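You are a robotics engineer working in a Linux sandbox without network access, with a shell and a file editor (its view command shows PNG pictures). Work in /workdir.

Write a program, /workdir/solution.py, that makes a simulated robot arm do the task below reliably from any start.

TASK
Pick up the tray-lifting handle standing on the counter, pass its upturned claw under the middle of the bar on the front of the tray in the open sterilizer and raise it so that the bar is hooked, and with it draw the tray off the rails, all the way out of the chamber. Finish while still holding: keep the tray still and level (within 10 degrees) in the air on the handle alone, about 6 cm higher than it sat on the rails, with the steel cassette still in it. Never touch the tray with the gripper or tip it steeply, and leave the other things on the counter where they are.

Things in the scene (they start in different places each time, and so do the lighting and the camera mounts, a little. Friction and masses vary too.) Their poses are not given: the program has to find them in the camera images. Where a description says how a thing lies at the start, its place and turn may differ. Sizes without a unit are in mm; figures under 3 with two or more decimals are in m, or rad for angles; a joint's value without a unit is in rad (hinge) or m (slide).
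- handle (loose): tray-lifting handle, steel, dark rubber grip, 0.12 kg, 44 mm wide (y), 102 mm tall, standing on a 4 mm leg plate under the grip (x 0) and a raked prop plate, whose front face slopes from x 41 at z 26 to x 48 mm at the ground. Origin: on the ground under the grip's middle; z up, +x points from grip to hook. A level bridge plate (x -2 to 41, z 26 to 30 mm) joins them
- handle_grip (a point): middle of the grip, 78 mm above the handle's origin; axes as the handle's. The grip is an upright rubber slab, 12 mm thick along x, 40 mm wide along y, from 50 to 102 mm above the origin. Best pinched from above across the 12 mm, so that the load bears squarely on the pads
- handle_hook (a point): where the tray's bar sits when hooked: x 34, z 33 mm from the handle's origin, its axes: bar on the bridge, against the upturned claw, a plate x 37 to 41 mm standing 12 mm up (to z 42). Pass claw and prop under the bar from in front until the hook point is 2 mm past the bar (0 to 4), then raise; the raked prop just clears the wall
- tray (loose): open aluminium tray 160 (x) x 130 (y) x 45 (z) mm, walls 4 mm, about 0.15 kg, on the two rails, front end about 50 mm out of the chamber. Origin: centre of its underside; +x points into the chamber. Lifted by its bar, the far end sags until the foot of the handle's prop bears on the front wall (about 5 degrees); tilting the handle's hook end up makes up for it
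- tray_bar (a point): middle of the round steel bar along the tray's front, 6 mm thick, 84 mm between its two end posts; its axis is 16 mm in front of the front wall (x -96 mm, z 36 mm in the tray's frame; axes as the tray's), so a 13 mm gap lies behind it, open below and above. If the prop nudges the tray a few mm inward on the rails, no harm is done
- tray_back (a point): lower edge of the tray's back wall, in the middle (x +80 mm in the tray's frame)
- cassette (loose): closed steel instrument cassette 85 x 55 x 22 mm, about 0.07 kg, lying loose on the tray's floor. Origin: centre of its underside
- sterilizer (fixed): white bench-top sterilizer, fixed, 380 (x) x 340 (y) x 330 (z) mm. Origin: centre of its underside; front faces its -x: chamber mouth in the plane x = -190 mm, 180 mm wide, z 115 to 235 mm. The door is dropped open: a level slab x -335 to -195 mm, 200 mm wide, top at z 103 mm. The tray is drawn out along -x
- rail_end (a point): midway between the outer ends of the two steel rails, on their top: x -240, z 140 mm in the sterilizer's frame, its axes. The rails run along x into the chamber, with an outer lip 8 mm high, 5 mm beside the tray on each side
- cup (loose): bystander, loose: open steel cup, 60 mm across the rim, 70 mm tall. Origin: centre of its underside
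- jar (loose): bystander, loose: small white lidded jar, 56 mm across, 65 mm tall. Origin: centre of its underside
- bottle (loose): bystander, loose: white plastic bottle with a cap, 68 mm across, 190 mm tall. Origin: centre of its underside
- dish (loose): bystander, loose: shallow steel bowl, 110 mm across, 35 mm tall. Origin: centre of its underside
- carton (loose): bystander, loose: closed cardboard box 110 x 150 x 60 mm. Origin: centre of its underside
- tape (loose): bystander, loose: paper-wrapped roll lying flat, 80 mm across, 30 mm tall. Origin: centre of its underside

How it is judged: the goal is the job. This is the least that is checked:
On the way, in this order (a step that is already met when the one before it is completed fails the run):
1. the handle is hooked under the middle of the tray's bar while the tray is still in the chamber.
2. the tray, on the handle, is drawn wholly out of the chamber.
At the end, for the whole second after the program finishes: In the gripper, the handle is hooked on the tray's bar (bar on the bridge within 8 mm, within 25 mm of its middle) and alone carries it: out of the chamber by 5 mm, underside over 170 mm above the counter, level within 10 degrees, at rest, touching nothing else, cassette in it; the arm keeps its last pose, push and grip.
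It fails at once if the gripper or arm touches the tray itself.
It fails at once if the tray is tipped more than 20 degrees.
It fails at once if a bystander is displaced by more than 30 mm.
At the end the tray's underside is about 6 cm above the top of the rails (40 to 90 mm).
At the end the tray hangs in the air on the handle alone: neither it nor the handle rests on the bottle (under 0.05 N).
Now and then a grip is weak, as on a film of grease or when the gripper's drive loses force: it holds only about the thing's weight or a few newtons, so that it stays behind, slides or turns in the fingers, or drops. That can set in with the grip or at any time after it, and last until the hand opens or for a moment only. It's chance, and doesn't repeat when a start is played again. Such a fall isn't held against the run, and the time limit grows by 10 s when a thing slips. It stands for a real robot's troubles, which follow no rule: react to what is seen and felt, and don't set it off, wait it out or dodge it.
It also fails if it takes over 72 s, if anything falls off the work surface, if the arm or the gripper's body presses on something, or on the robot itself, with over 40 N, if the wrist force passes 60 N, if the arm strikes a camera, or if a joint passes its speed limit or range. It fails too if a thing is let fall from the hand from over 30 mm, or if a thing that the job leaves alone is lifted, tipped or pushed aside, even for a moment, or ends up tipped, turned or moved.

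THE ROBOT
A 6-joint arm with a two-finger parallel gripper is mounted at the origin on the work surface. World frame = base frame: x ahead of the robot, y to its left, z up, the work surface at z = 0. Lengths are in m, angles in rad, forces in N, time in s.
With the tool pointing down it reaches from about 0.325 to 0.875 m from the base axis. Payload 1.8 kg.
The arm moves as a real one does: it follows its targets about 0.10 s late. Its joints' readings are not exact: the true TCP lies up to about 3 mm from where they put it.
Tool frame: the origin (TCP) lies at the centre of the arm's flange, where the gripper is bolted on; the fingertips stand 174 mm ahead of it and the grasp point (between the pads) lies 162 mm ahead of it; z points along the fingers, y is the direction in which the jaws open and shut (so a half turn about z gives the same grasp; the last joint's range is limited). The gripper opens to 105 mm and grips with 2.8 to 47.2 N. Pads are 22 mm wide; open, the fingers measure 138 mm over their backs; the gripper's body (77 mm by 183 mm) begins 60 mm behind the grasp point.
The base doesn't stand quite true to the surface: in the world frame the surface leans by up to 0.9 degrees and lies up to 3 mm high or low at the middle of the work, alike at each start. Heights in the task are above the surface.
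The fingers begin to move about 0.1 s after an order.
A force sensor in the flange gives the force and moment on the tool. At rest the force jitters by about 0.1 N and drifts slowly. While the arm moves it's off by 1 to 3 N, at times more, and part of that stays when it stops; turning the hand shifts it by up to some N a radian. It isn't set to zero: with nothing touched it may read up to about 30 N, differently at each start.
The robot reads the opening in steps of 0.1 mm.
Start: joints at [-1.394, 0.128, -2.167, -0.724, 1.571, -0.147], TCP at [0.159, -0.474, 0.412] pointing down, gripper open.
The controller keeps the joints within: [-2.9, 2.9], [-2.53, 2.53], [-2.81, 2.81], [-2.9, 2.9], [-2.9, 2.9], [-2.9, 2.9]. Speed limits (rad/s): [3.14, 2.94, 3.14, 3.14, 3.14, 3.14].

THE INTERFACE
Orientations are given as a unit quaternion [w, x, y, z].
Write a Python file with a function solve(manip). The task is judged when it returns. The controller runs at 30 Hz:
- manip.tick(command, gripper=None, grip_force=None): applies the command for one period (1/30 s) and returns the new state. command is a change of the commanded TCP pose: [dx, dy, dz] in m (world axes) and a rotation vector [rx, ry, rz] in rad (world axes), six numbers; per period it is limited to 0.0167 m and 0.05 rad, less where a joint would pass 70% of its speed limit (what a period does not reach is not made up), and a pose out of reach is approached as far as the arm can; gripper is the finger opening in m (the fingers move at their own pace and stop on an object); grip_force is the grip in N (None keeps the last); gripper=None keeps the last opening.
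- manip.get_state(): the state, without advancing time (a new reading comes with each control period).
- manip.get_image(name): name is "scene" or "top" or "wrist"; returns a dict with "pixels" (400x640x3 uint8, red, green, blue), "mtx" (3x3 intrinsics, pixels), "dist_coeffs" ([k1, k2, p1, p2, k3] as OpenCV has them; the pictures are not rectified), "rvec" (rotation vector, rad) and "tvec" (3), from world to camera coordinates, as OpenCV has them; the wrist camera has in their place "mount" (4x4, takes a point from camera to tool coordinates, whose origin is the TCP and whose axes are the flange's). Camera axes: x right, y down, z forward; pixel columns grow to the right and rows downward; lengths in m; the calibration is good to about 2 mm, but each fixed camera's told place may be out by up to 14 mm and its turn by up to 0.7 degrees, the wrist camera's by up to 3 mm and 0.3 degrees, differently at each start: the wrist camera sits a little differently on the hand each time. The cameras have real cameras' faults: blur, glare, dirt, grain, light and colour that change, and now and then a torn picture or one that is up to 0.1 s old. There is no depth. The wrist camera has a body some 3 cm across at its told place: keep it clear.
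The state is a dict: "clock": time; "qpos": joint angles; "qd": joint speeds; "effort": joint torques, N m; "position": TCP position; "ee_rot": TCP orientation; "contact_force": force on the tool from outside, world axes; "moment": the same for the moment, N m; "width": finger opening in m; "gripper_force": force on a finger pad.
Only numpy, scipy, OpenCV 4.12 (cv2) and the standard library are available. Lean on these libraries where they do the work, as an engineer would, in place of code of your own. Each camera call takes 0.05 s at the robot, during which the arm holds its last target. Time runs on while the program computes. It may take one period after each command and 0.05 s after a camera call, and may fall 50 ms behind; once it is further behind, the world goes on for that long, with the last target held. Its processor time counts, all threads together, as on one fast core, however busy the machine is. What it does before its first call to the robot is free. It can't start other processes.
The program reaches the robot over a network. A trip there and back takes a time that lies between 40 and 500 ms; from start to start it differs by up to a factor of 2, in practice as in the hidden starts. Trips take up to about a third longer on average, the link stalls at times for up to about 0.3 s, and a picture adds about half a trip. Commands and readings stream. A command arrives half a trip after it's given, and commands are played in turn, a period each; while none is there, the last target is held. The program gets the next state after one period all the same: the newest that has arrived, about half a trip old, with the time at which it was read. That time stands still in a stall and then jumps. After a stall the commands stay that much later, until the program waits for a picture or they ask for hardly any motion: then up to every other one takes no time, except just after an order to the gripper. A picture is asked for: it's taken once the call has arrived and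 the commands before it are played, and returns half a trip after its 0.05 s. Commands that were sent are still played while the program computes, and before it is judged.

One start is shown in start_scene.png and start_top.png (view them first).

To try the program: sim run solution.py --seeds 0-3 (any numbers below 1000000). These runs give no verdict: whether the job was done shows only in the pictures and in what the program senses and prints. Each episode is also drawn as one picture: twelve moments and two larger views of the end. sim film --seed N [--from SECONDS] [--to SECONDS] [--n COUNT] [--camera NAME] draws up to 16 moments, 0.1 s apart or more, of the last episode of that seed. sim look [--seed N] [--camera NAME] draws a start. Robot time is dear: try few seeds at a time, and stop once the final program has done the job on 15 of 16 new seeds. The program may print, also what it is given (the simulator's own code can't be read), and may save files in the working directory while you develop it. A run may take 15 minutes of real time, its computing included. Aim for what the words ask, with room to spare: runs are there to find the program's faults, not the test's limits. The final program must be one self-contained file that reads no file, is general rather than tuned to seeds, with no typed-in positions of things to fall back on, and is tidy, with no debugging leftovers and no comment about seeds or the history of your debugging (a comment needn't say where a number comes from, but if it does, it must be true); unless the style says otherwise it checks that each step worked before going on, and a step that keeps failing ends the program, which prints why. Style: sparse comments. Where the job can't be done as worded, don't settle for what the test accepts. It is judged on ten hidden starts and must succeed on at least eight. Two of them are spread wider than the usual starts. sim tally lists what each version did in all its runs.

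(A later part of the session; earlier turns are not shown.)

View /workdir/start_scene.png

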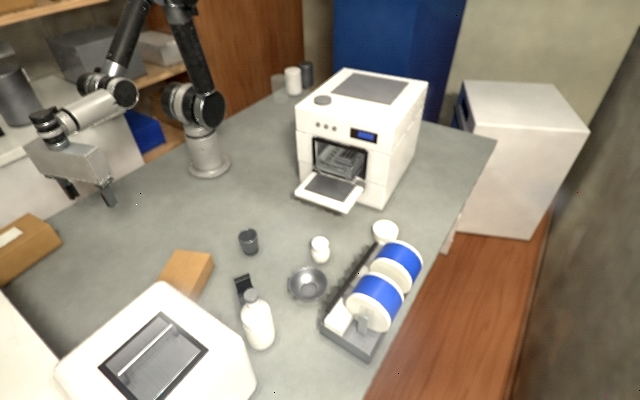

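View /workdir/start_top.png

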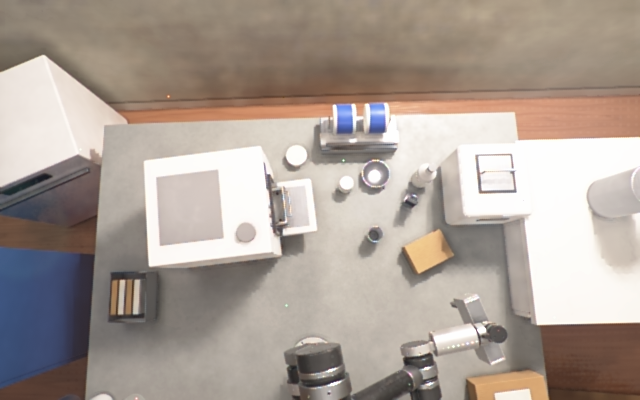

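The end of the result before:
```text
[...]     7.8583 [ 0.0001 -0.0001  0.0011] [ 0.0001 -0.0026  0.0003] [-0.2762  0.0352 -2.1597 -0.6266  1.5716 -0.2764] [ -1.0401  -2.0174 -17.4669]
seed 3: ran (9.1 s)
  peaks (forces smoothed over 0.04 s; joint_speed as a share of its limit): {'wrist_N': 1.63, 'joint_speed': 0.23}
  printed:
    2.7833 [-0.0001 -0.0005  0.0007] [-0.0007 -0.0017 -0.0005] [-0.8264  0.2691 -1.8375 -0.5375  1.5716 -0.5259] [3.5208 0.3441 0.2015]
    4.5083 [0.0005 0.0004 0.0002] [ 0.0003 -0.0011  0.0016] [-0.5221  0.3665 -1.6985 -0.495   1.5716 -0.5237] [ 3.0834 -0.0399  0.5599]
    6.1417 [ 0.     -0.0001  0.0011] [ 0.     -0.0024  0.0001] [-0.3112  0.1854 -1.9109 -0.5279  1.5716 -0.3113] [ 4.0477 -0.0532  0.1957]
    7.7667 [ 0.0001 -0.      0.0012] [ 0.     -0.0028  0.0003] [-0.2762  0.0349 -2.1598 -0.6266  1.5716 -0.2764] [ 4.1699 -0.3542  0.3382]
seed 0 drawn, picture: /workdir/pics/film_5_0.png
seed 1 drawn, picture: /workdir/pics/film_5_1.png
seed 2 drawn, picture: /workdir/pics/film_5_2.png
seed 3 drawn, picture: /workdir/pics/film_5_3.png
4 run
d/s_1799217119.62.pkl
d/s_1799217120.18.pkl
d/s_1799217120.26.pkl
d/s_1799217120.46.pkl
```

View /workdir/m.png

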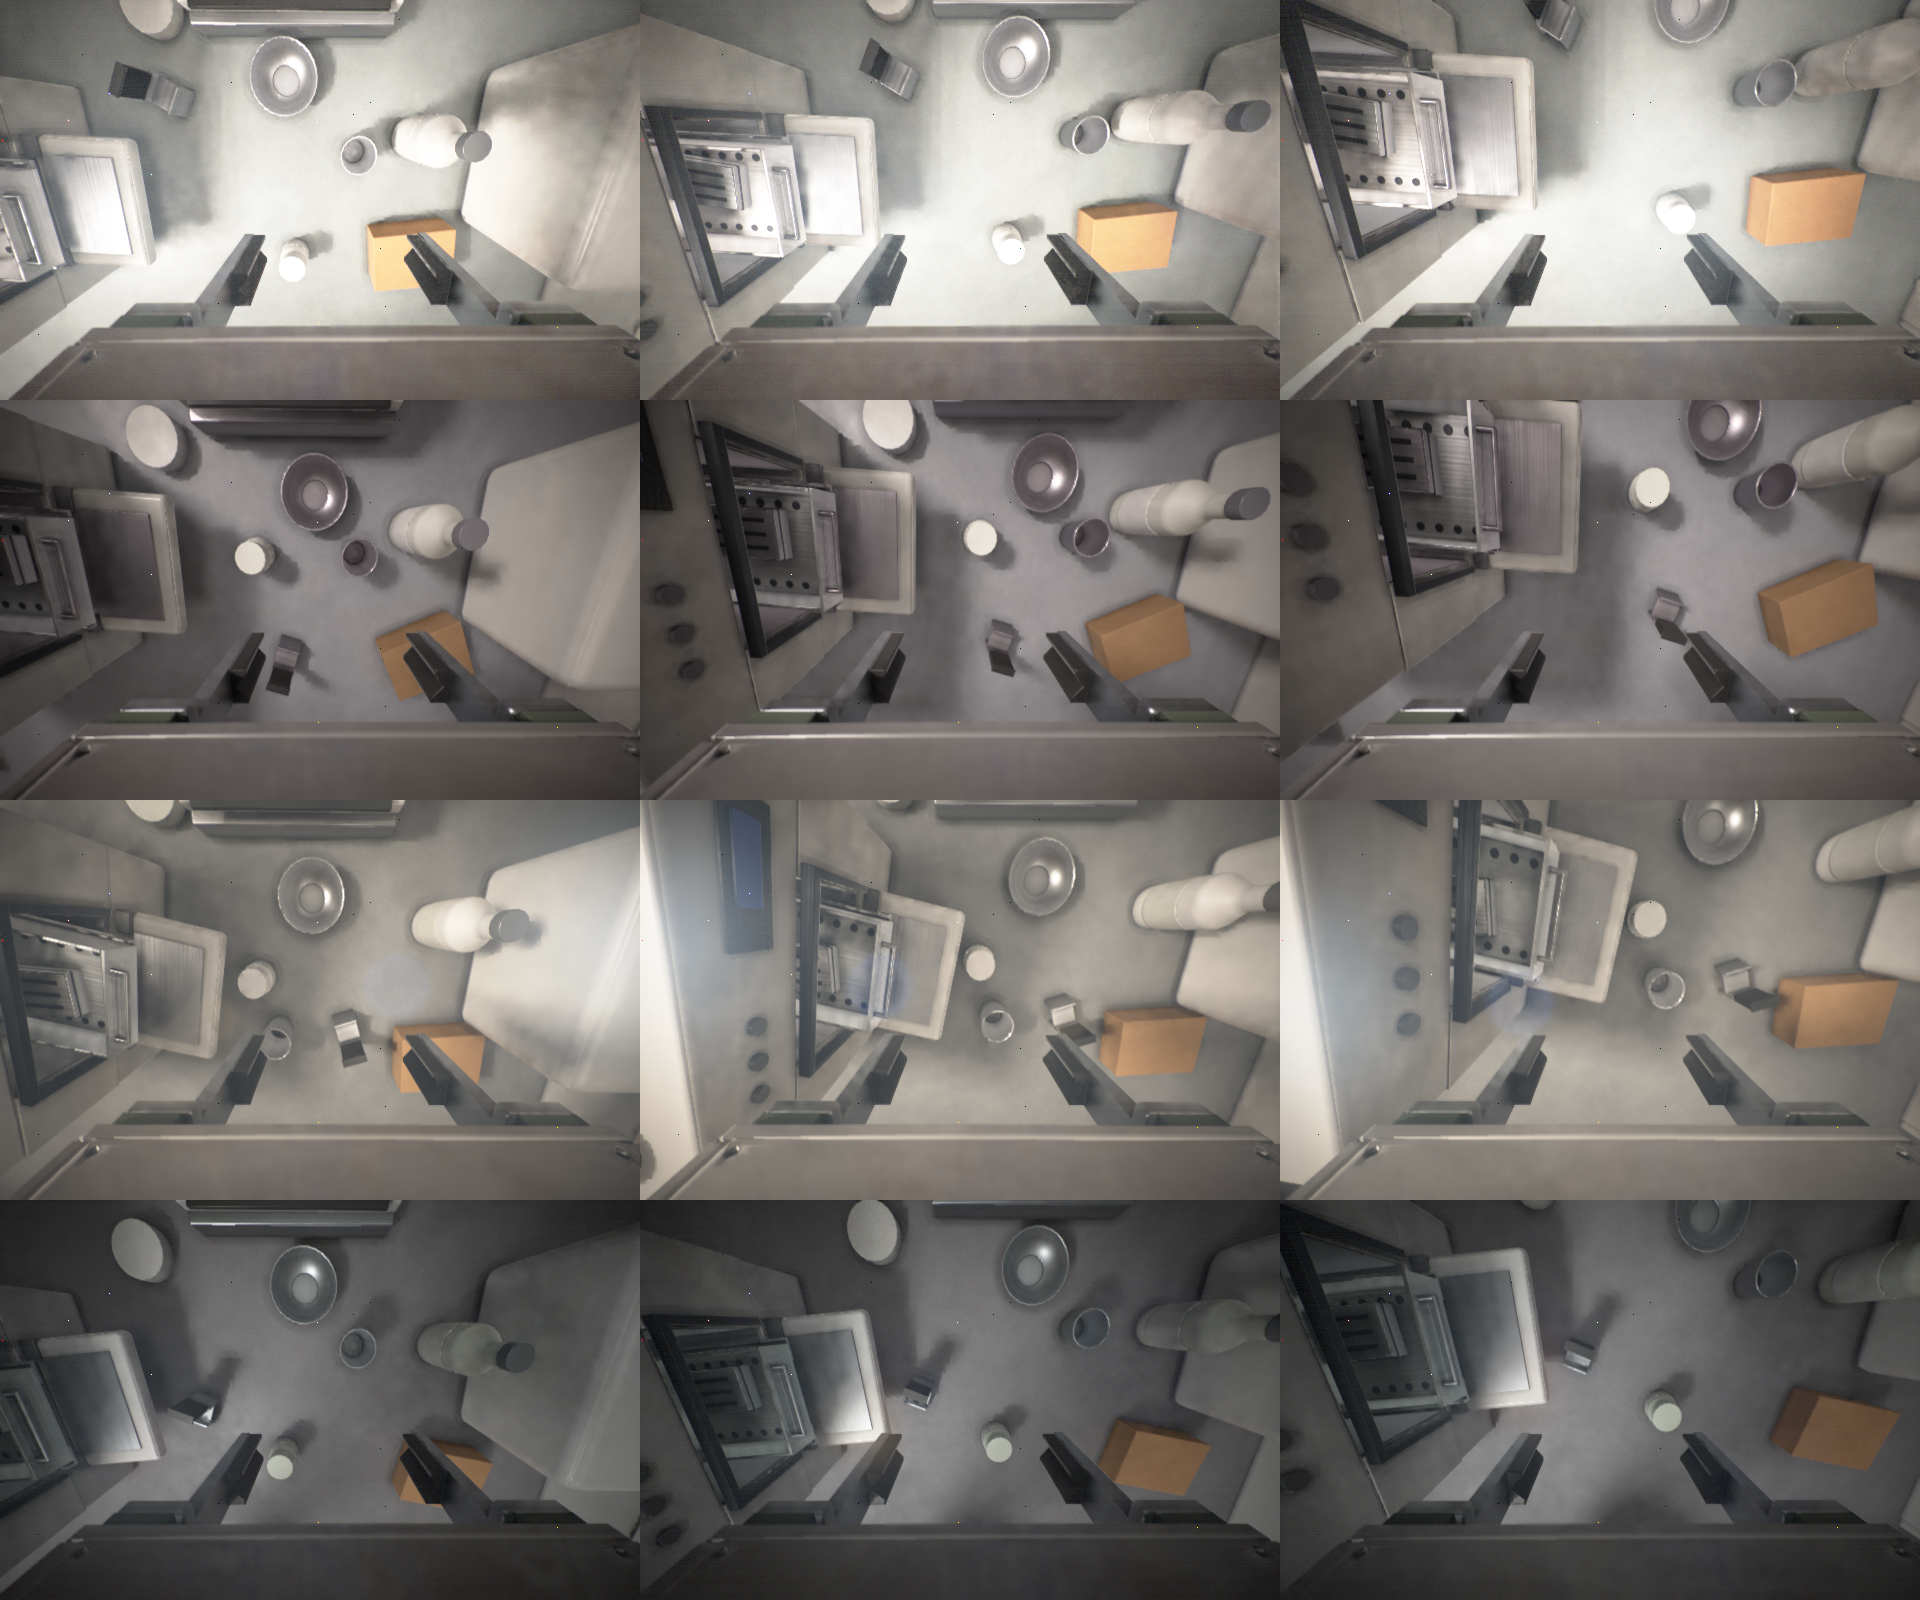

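```bash
cd /workdir; python3 -c "
import cv2,numpy as np,pickle,glob
D=[pickle.load(open(f,'rb'))[1] for f in sorted(glob.glob('d/s_*'))]
def cr(i,j,x,y,r,s):
  a=cv2.getRectSubPix(D[i][j][1]['pixels'][...,::-1].copy(),(2*r,2*r),(x,y)); a=cv2.normalize(a,None,0,255,cv2.NORM_MINMAX);return cv2.resize(a,(s,s),interpolation=cv2.INTER_CUBIC)
r1=np.hstack([cr(0,4,150,88,50,450),cr(1,6,388,215,50,450),cr(2,6,465,185,50,450),cr(3,5,280,190,50,450)])
r2=np.hstack([cr(0,6,140,140,110,900),cr(2,6,250,120,110,900)])
cv2.imwrite('m.png',np.vstack([r1,r2]))
for d in D: print(d[3][1]['mount'],d[3][1]['mtx'])"
```

View /workdir/m.png

```text
[[-6.84134065e-05 -9.54361296e-01 -2.98654504e-01  8.35782436e-02]
 [ 9.99999536e-01 -3.52375994e-04  8.96958298e-04 -1.22267751e-02]
 [-9.61260961e-04 -2.98654304e-01  9.54360877e-01  2.07461438e-02]
 [ 0.00000000e+00  0.00000000e+00  0.00000000e+00  1.00000000e+00]] [[224.66666667   0.         319.23333333]
 [  0.         240.3        198.43333333]
 [  0.           0.           1.        ]]
[[-6.84134065e-05 -9.54361296e-01 -2.98654504e-01  8.35772457e-02]
 [ 9.99999536e-01 -3.52375994e-04  8.96958298e-04 -1.22298052e-02]
 [-9.61260961e-04 -2.98654304e-01  9.54360877e-01  2.07434779e-02]
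 [ 0.00000000e+00  0.00000000e+00  0.00000000e+00  1.00000000e+00]] [[224.66666667   0.         319.23333333]
 [  0.         240.3        198.43333333]
 [  0.           0.           1.        ]]
[[-6.84134065e-05 -9.54361296e-01 -2.98654504e-01  8.35738717e-02]
 [ 9.99999536e-01 -3.52375994e-04  8.96958298e-04 -1.22361159e-02]
 [-9.61260961e-04 -2.98654304e-01  9.54360877e-01  2.07404525e-02]
 [ 0.00000000e+00  0.00000000e+00  0.00000000e+00  1.00000000e+00]] [[224.66666667   0.         319.23333333]
 [  0.         240.3        198.43333333]
 [  0.           0.           1.        ]]
[[-6.84134065e-05 -9.54361296e-01 -2.98654504e-01  8.35786335e-02]
 [ 9.99999536e-01 -3.52375994e-04  8.96958298e-04 -1.22286669e-02]
 [-9.61260961e-04 -2.98654304e-01  9.54360877e-01  2.07424520e-02]
 [ 0.00000000e+00  0.00000000e+00  0.00000000e+00  1.00000000e+00]] [[224.66666667   0.         319.23333333]
 [  0.         240.3        198.43333333]
 [  0.           0.           1.        ]]
```

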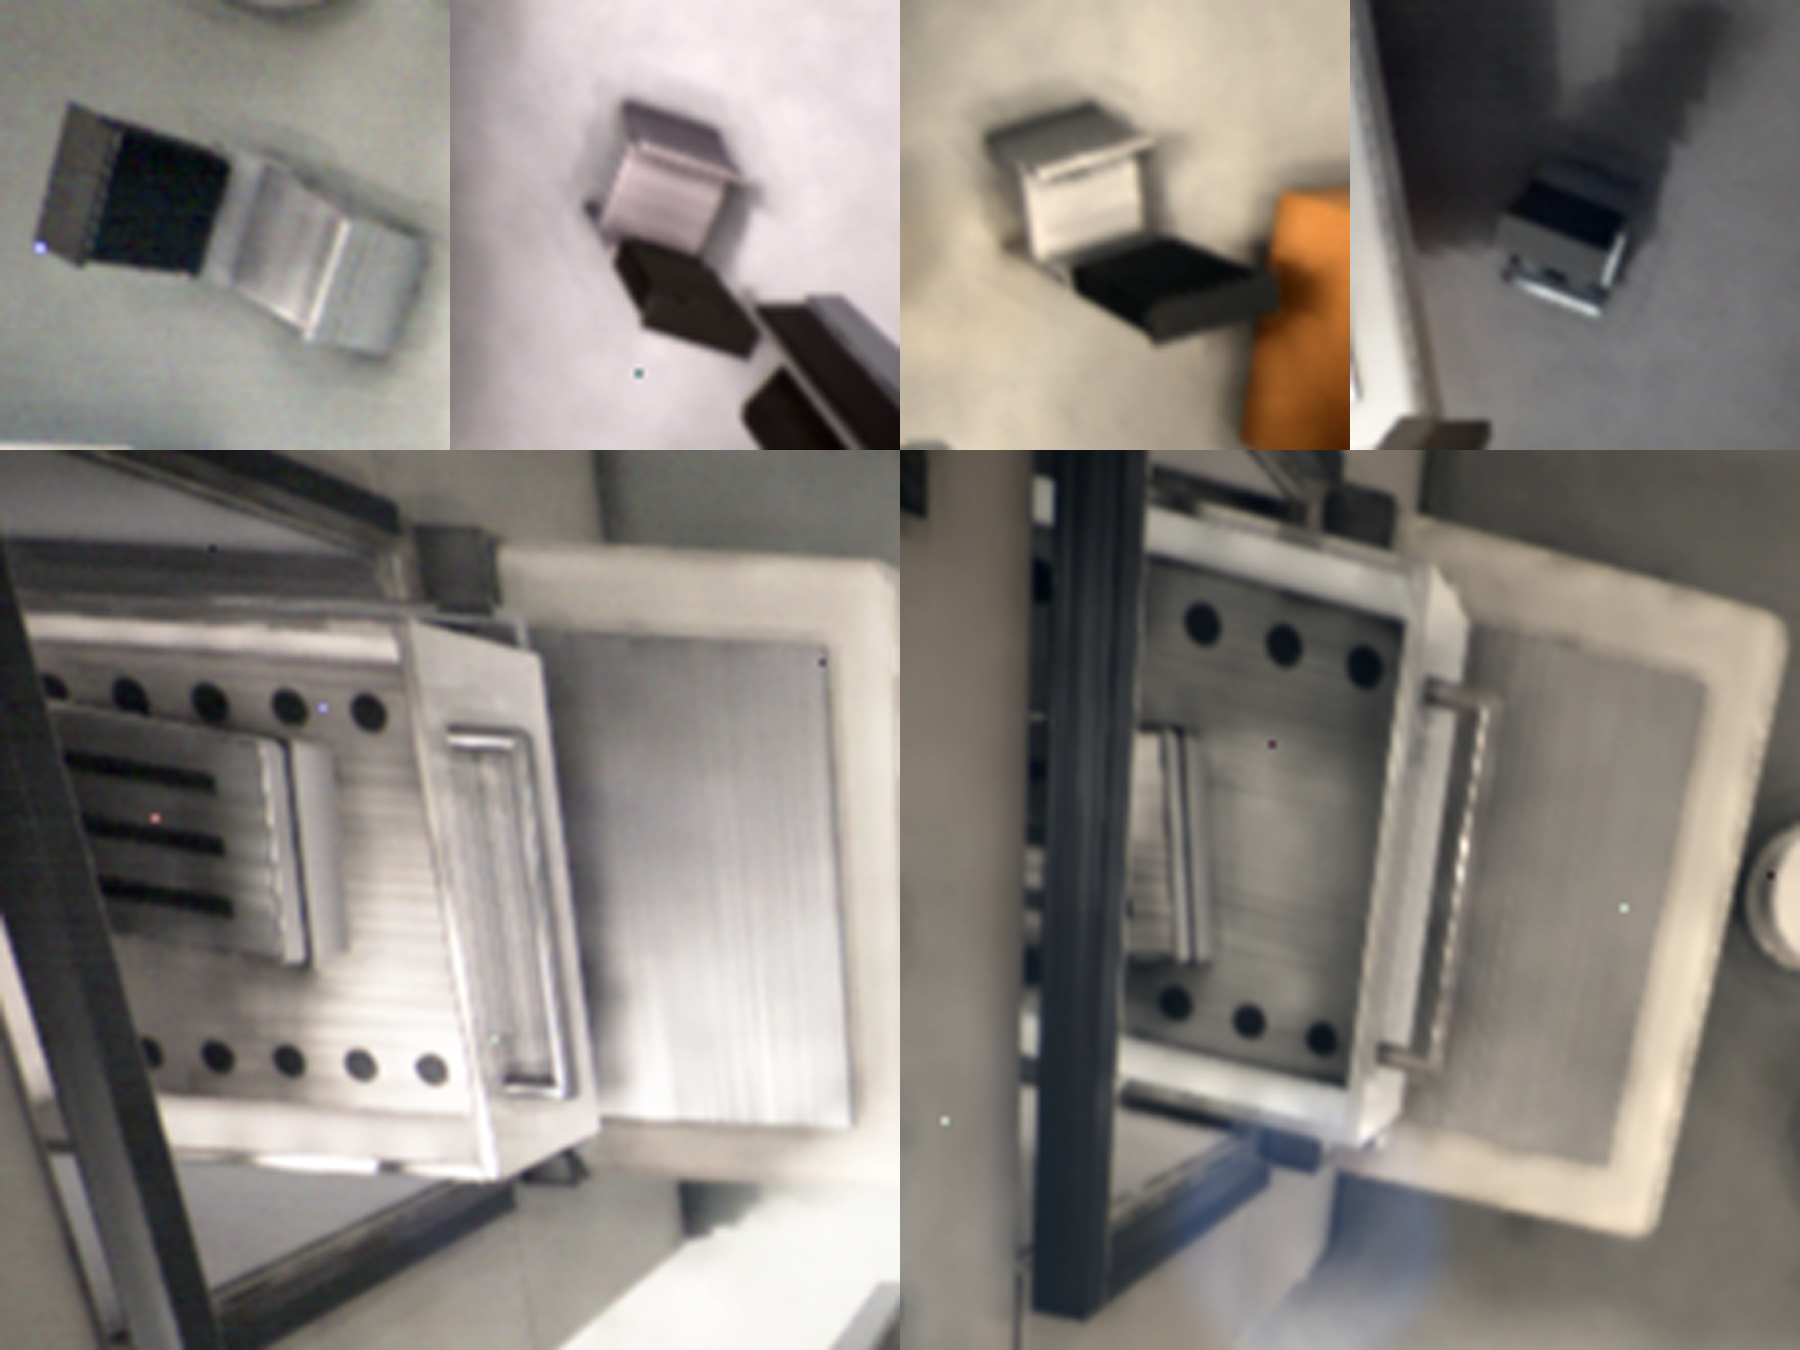

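```bash
cd /workdir; cat > vis.py <<'E'
import cv2
import numpy as np
from scipy.ndimage import maximum_filter
from scipy.optimize import minimize
from scipy.spatial.transform import Rotation

cv2.setNumThreads(1)
MM = 1e-3
DEG = np.pi / 180


# ---------------------------------------------------------------- geometry

def pose(xyz=(0, 0, 0), rotvec=(0, 0, 0)):
    """One 4x4 pose, or a stack of them."""
    xyz, rotvec = np.broadcast_arrays(np.asarray(xyz, float), np.asarray(rotvec, float))
    T = np.zeros(xyz.shape[:-1] + (4, 4))
    T[..., :3, :3] = Rotation.from_rotvec(rotvec.copy()).as_matrix()
    T[..., :3, 3] = xyz
    T[..., 3, 3] = 1
    return T


def shift(x=0.0, y=0.0, z=0.0):
    return pose((x, y, z))


def apply(T, points):
    return points @ np.swapaxes(T[..., :3, :3], -1, -2) + T[..., None, :3, 3]


def rotvec_of(T):
    return Rotation.from_matrix(T[:3, :3]).as_rotvec()


def yaw_of(T):
    return np.arctan2(T[1, 0], T[0, 0])


def wrap(angle):
    return (angle + np.pi) % (2 * np.pi) - np.pi


def grid(*axes):
    return np.stack(np.meshgrid(*axes, indexing="ij"), -1).reshape(-1, len(axes))


def tool_pose(state):
    T = shift(*state["position"])
    T[:3, :3] = Rotation.from_quat(state["ee_rot"], scalar_first=True).as_matrix()
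    return T


inv = np.linalg.inv


# ---------------------------------------------------------------- shapes, in mm

def loop(points):
    return list(zip(points, points[1:] + points[:1]))


def level_rect(x0, x1, y0, y1, z):
    return loop([(x0, y0, z), (x1, y0, z), (x1, y1, z), (x0, y1, z)])


def front_rect(x, y0, y1, z0, z1):
    return loop([(x, y0, z0), (x, y1, z0), (x, y1, z1), (x, y0, z1)])


def ring(x, y, z, radius, n=8):
    angles = np.arange(n) * 2 * np.pi / n
    return loop([(x + radius * np.cos(a), y + radius * np.sin(a), z) for a in angles])


def prism(profile, half):
    sides = [loop([(x, y, z) for x, z in profile]) for y in (-half, half)]
    return sides[0] + sides[1] + [((x, -half, z), (x, half, z)) for x, z in profile]


def box(x0, x1, y0, y1, z0, z1):
    return [(x0, y0, z0), (x1, y1, z1)]


def blocked(points, eye, boxes):
    """Which of the points are hidden from the eye by the boxes."""
    ray = eye - points
    ray = np.where(np.abs(ray) < 1e-9, 1e-9, ray)[:, None]
    a = (boxes[:, 0] + 0.3 * MM - points[:, None]) / ray
    b = (boxes[:, 1] - 0.3 * MM - points[:, None]) / ray
    enter, leave = np.minimum(a, b).max(-1), np.maximum(a, b).min(-1)
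    return ((enter < leave) & (leave > 0) & (enter < 1)).any(-1)


class Shape:
    """Edges cut into short pieces, and the boxes that can hide them."""

    def __init__(self, edges, boxes, piece):
        pieces = []
        for a, b in np.array(edges, float):
            knots = np.linspace(a, b, max(1, round(np.linalg.norm(b - a) / piece)) + 1)
            pieces += zip(knots[:-1], knots[1:])
        self.pieces = np.array(pieces) * MM
        self.boxes = np.array(boxes, float) * MM


HANDLE = Shape(
    prism([(-6, 50), (6, 50), (6, 102), (-6, 102)], 20)
    + prism([(-2, 0), (2, 0), (2, 26), (37, 26), (44, 0), (48, 0), (41, 26), (41, 42),
             (37, 42), (37, 30), (2, 30), (2, 50), (-2, 50)], 22),
    [box(-6, 6, -20, 20, 50, 102), box(-2, 2, -22, 22, 0, 50), box(-2, 41, -22, 22, 26, 30),
     box(37, 41, -22, 22, 26, 42)]
    + [box(44 - z * 7 / 26, 47 - z * 7 / 26, -22, 22, z, z + 3.9) for z in np.arange(0, 26, 3.25)],
    piece=12)

STERILIZER = Shape(
    level_rect(-190, 190, -170, 170, 330) + level_rect(-335, -195, -100, 100, 103)
    + front_rect(-190, -90, 90, 115, 235),
    [box(-190, 190, -170, 170, 0, 330), box(-335, -195, -100, 100, 90, 103),
     box(-240, -190, -65, 65, 140, 185)],
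    piece=40)

TRAY = Shape(
    level_rect(-80, 0, -65, 65, 45)[::2] + level_rect(-76, 0, -61, 61, 45)[::2]+level_rect(-76, 0, -61, 61, 4)[::2]
    + front_rect(-80, -65, 65, 0, 45) + [((-76, -61, 45), (-76, 61, 45))]
    + [((x, -42, 36), (x, 42, 36)) for x in (-99, -93)],
    [box(-80, -76, -65, 65, 0, 45), box(-80, 80, -65, -61, 0, 45), box(-80, 80, 61, 65, 0, 45),
     box(-80, 80, -65, 65, 0, 4), box(-36, 200, -170, 170, 90, 190)],
    piece=14)


def hand_boxes(width):
    """The gripper in tool axes."""
    w = width / 2 / MM
    return MM * np.array([box(-42, 42, -95, 95, 30, 104),
                          box(-13, 13, w, w + 18, 100, 176), box(-13, 13, -w - 18, -w, 100, 176),
                          box(-20, 20, w, w + 40, 100, 116), box(-20, 20, -w - 40, -w, 100, 116)])


# ---------------------------------------------------------------- vision

class View:
    """A picture, its camera's pose and its edge maps."""

    def __init__(self, image, state):
        self.K = np.array(image["mtx"], float)
        grey = cv2.cvtColor(image["pixels"], cv2.COLOR_RGB2GRAY)
        self.grey = cv2.undistort(grey, self.K, np.array(image["dist_coeffs"])).astype(np.float32)
        self.obstacles = []
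        if "mount" in image:
            self.tool = tool_pose(state)
            self.camera = self.tool @ image["mount"]
            self.obstacles.append((self.tool, hand_boxes(state["width"])))
        else:
            self.camera = inv(pose(np.ravel(image["tvec"]), np.ravel(image["rvec"])))
        self.P = self.K @ inv(self.camera)[:3]
        self.slopes = {}

    def slope(self, blur):
        """Brightness gradient, in units of the least that counts as an edge."""
        if blur not in self.slopes:
            smooth = cv2.GaussianBlur(self.grey, (0, 0), blur)
            g = np.dstack([cv2.Sobel(smooth, -1, 1, 0), cv2.Sobel(smooth, -1, 0, 1)]) / 8
            noise = np.median(np.abs(g[::4, ::4]))
            floor = (cv2.blur(self.grey, (25, 25)) + 20) * 0.02 / blur + 1.5 * noise
            self.slopes[blur] = (g / floor[..., None]).astype(np.float32)
        return self.slopes[blur]

    def project(self, points, T=np.eye(4)):
        P = (self.P @ T).astype(np.float32)
        h = points.astype(np.float32) @ np.swapaxes(P[..., :3], -1, -2) + P[..., None, :, 3]
        return h[..., :2] / np.maximum(h[..., 2:], 1e-3)

    def sees(self, points):
        uv = self.project(points)
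        ok = ((uv > 3) & (uv < np.array(self.grey.shape[::-1]) - 4)).all(-1)
        for T, boxes in self.obstacles:
            back = inv(T)
            ok &= ~blocked(apply(back, points), (back @ self.camera)[:3, 3], boxes)
        return ok

    def visible(self, shape, T):
        middles = shape.pieces.mean(1)
        eye = (inv(T) @ self.camera)[:3, 3]
        return shape.pieces[self.sees(apply(T, middles)) & ~blocked(middles, eye, shape.boxes)]

    def support(self, pieces, poses, blur):
        """How clearly each piece shows as an edge, for each of the poses."""
        if not len(pieces):
            return np.zeros((len(poses), 0))
        a, b = self.project(pieces[:, 0], poses), self.project(pieces[:, 1], poses)
        d = b - a
        g = sum(cv2.remap(self.slope(blur), a + d * u, None, cv2.INTER_LINEAR)
                for u in (1 / 6, 1 / 2, 5 / 6)) / 3
        length = np.hypot(d[..., 0], d[..., 1]) + 1
        across = (g[..., 0] * d[..., 1] - g[..., 1] * d[..., 0]) / length
        along = (g[..., 0] * d[..., 0] + g[..., 1] * d[..., 1]) / length
        return np.log1p(np.abs(across)) - np.log1p(np.abs(along))


def scorer(views, shape, T):
    """Mean edge support of poses near T."""
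    seen = [(view, view.visible(shape, T)) for view in views]
    count = max(sum(len(pieces) for _, pieces in seen), 20)
    return lambda poses, blur: sum(v.support(p, poses, blur).sum(1) for v, p in seen) / count


def fit(views, shape, T, spread, blurs=(2.0, 1.0), pivot=(0, 0, 0), stiffness=0.01):
    """Polish a pose; spread is its doubt along and about its own axes (mm, degrees)."""
    spread = np.array(spread) * ([MM] * 3 + [DEG] * 3)
    free = np.flatnonzero(spread)
    probes = np.vstack([np.zeros(len(free)), np.eye(len(free)), -np.eye(len(free))])
    step = np.where(free < 3, 0.3 * MM, 0.3 * DEG) / spread[free]

    def poses(x):
        d = np.zeros((len(x), 6))
        d[:, free] = x * spread[free]
        return T @ shift(*pivot) @ pose(d[:, :3], d[:, 3:]) @ inv(shift(*pivot))

    def cost(x, score, blur):
        s = score(poses(x + probes * step), blur).astype(float)
        slope = (s[1:1 + len(x)] - s[1 + len(x):]) / (2 * step)
        return stiffness * x @ x - s[0], 2 * stiffness * x - slope

    x = np.zeros(len(free))
    for blur in blurs:
        score = scorer(views, shape, poses(x[None])[0])
        x = minimize(cost, x, (score, blur), "L-BFGS-B", jac=True, bounds=[(-3, 3)] * len(x),
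                     options=dict(maxfun=25, ftol=1e-5)).x
    best = poses(x[None])
    return best[0], float(score(best, blurs[-1])[0])


def find_sterilizer(views):
    places = grid(np.arange(0.2, 0.95, 0.02), np.arange(-0.7, 0.7, 0.02), [0.0])
    found = []
    for yaw in np.arange(0, 360, 6) * DEG:
        poses = pose(places, (0, 0, yaw))
        scores = scorer(views, STERILIZER, pose(places.mean(0), (0, 0, yaw)))(poses, 4.0)
        found.append((scores.max(), poses[scores.argmax()]))
    found.sort(key=lambda f: -f[0])
    return sorted((fit(views, STERILIZER, T, (20, 20, 8, 0, 0, 5), (3.0, 1.5)) for _, T in found[:8]), key=lambda f:-f[1])
E
cat > tools.py <<'E'
import pickle,glob,cv2,numpy as np
def overlay(v,items,crop=None,scale=2,lines=True):
    g=cv2.normalize(np.sqrt(v.grey),None,0,255,cv2.NORM_MINMAX).astype(np.uint8)
    im=cv2.cvtColor(cv2.resize(g,None,fx=scale,fy=scale,interpolation=cv2.INTER_CUBIC),cv2.COLOR_GRAY2BGR)
    c=None
    for k,(sh,T) in enumerate(items):
        p=v.visible(sh,T)
        if not len(p): continue
        a=(v.project(p[:,0],T)+.5)*scale-.5;b=(v.project(p[:,1],T)+.5)*scale-.5
        if c is None: c=(a.min(0)+a.max(0))/2
        for x,y in zip(a,b): cv2.line(im,tuple(((x*.8+y*.2)*16).astype(int)),tuple(((y*.8+x*.2)*16).astype(int)),[(0,0,255),(0,255,0),(255,128,0),(0,255,255)][k],1,cv2.LINE_AA,4)
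    if crop:
        if c is None: return np.zeros((crop,crop,3),np.uint8)
        im=cv2.getRectSubPix(im,(crop,crop),(float(int(c[0]))+.5,float(int(c[1]))+.5))
    return im
def tile(I,n):
    I=list(I)
    while len(I)%n: I.append(I[0]*0)
    return np.vstack([np.hstack(I[i:i+n]) for i in range(0,len(I),n)])
E
cat > t1.py <<'E'
from vis import *; from tools import *; import time
np.set_printoptions(precision=4,suppress=True)
I=[];J=[];S=[]
for f in sorted(glob.glob('d/s_*')):
    o=pickle.load(open(f,'rb'))[1]; V=[View(x[1],x[2]) for x in o]
    t=time.time(); r=find_sterilizer(V[1:2]); print(time.time()-t,[(T[:3,3],round(yaw_of(T)/DEG),round(s,2)) for T,s in r[:4]])
    T=r[0][0]
    T2,s=fit(V[3:],STERILIZER,T,(15,15,5,0,0,3),(4.,2.,1.));print(T2[:3,3],yaw_of(T2)/DEG,s)
    c=T2@shift(-0.16,0,0.14)
    c=max((fit(V[4:],TRAY,c@shift(dx*MM,0,0),(5,5,3,.5,.5,2),(1.5,1.)) for dx in (-10,-5,0,5,10)),key=lambda f:f[1]);print('tray',(inv(T2)@c[0])[:3,3],c[1])
    I+=[overlay(V[1],[(STERILIZER,T)],scale=1),overlay(V[0],[(STERILIZER,T)],scale=1),overlay(V[5],[(STERILIZER,T2),(TRAY,c[0])],scale=1)]
    S.append((T,T2,c[0]))
pickle.dump(S,open('d/S.pk','wb'))
cv2.imwrite('m.png',tile(I,3))
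E
python3 t1.py
```

View /workdir/m.png

```text
0.6297428607940674 [(array([ 0.5638,  0.3815, -0.0033]), -93, 1.37), (array([ 0.5632,  0.3805, -0.    ]), -93, 1.37), (array([0.5631, 0.3803, 0.0001]), -93, 1.37), (array([ 0.563 ,  0.3797, -0.    ]), 87, 1.31)]
[ 0.5638  0.3815 -0.0033] -92.84422386069862 0.0
tray [-0.17  0.    0.14] 0.0
0.6569459438323975 [(array([ 0.6179,  0.3065, -0.0097]), -93, 1.22), (array([ 0.618 ,  0.3064, -0.0089]), -93, 1.22), (array([ 0.6159,  0.3061, -0.0016]), 87, 1.16), (array([ 0.6157,  0.3051, -0.0007]), 87, 1.16)]
[ 0.6179  0.3065 -0.0097] -92.95758256303328 0.0
tray [-0.17  0.    0.14] 0.0
0.6178493499755859 [(array([ 0.6353,  0.2553, -0.0005]), 78, 1.55), (array([ 0.6353,  0.2562, -0.0006]), 78, 1.54), (array([ 0.6355,  0.2561, -0.0004]), 78, 1.54), (array([ 0.6369,  0.2563, -0.0061]), -102, 1.52)]
[ 0.6215  0.251  -0.0055] 77.9750182501071 0.7166371941566467
tray [-0.1637 -0.0028  0.14  ] 0.955787718296051
0.6572389602661133 [(array([0.5056, 0.3867, 0.0001]), 95, 1.24), (array([ 0.5053,  0.3868, -0.0002]), 96, 1.24), (array([0.5054, 0.3867, 0.0002]), 96, 1.24), (array([0.5045, 0.3847, 0.0005]), -85, 1.16)]
[ 0.5005  0.3922 -0.0061] 94.66308688191023 0.6915612816810608
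tray [-0.1786 -0.0065  0.1388] 0.6499013900756836
```

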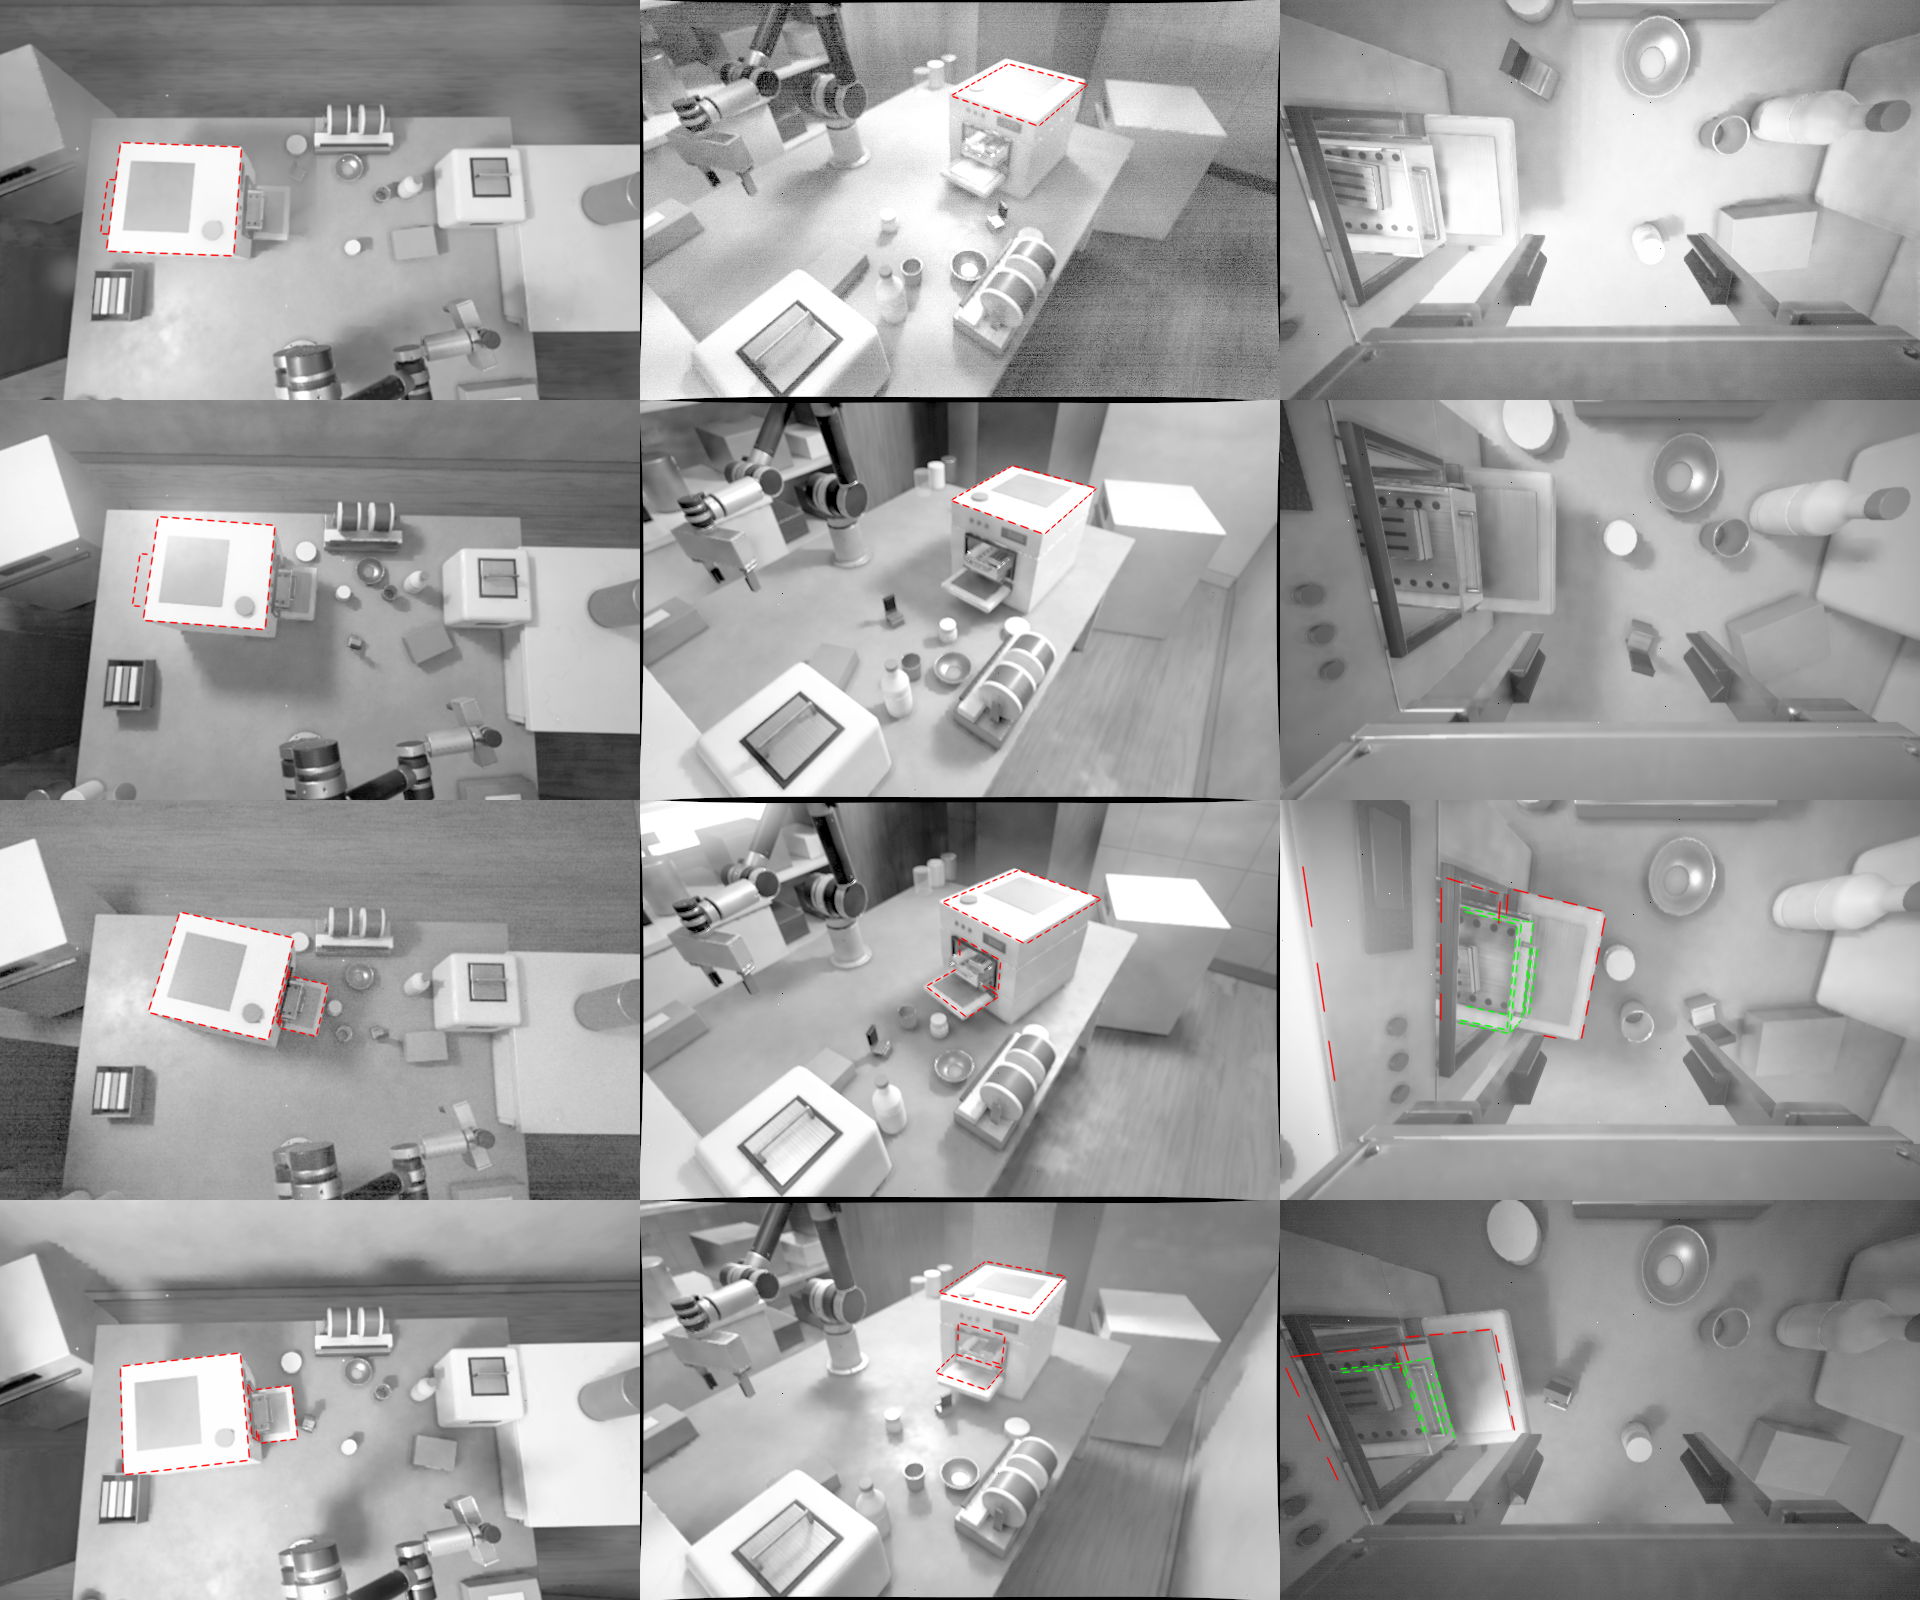

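```bash
cd /workdir; cat > t2.py <<'E'
from vis import *; from tools import *; import time
np.set_printoptions(precision=4,suppress=True)
S=pickle.load(open('d/S.pk','rb'))
F=sorted(glob.glob('d/s_*'))
o=pickle.load(open(F[2],'rb'))[1]; V=[View(x[1],x[2]) for x in o]
T,T2,c=S[2]
def rect(v,T,f,a,b,step,tick=20):
    A,B=np.meshgrid(np.linspace(*a,600),np.linspace(*b,600))
    uv=v.project(np.stack(np.broadcast_arrays(*f(A,B)),-1).reshape(-1,3)*MM,T).reshape(600,600,2)
    im=cv2.remap(v.grey,uv.astype(np.float32),None,cv2.INTER_CUBIC); im=cv2.cvtColor(cv2.normalize(im,None,0,255,cv2.NORM_MINMAX).astype(np.uint8),cv2.COLOR_GRAY2BGR)
    for x in range(-400,400,tick):
        i=int((x-a[0])/(a[1]-a[0])*599); j=int((x-b[0])/(b[1]-b[0])*599)
        cv2.line(im,(i,0),(i,15),(0,0,255));cv2.putText(im,str(x),(i-10,28),0,.33,(0,0,255))
        cv2.line(im,(0,j),(15,j),(0,0,255));cv2.putText(im,str(x),(16,j+3),0,.33,(0,0,255))
    return im
if __name__=='__main__':
  I=[rect(V[1],T,lambda a,b:(a,b,330),(-200,200),(-200,200),1),
  rect(V[5],T2,lambda a,b:(a,b,103),(-390,-150),(-120,120),1),
  rect(V[4],T2,lambda a,b:(-190,a,b),(-180,180),(360,0),1),
  rect(V[5],T2,lambda a,b:(-190,a,b),(-180,180),(360,0),1),
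  rect(V[5],c,lambda a,b:(a,b,4),(-110,50),(-80,80),1,10),
  rect(V[6],c,lambda a,b:(a,b,4),(-110,50),(-80,80),1,10)]
  cv2.imwrite('m.png',tile(I,3))
E
python3 t2.py
```

View /workdir/m.png

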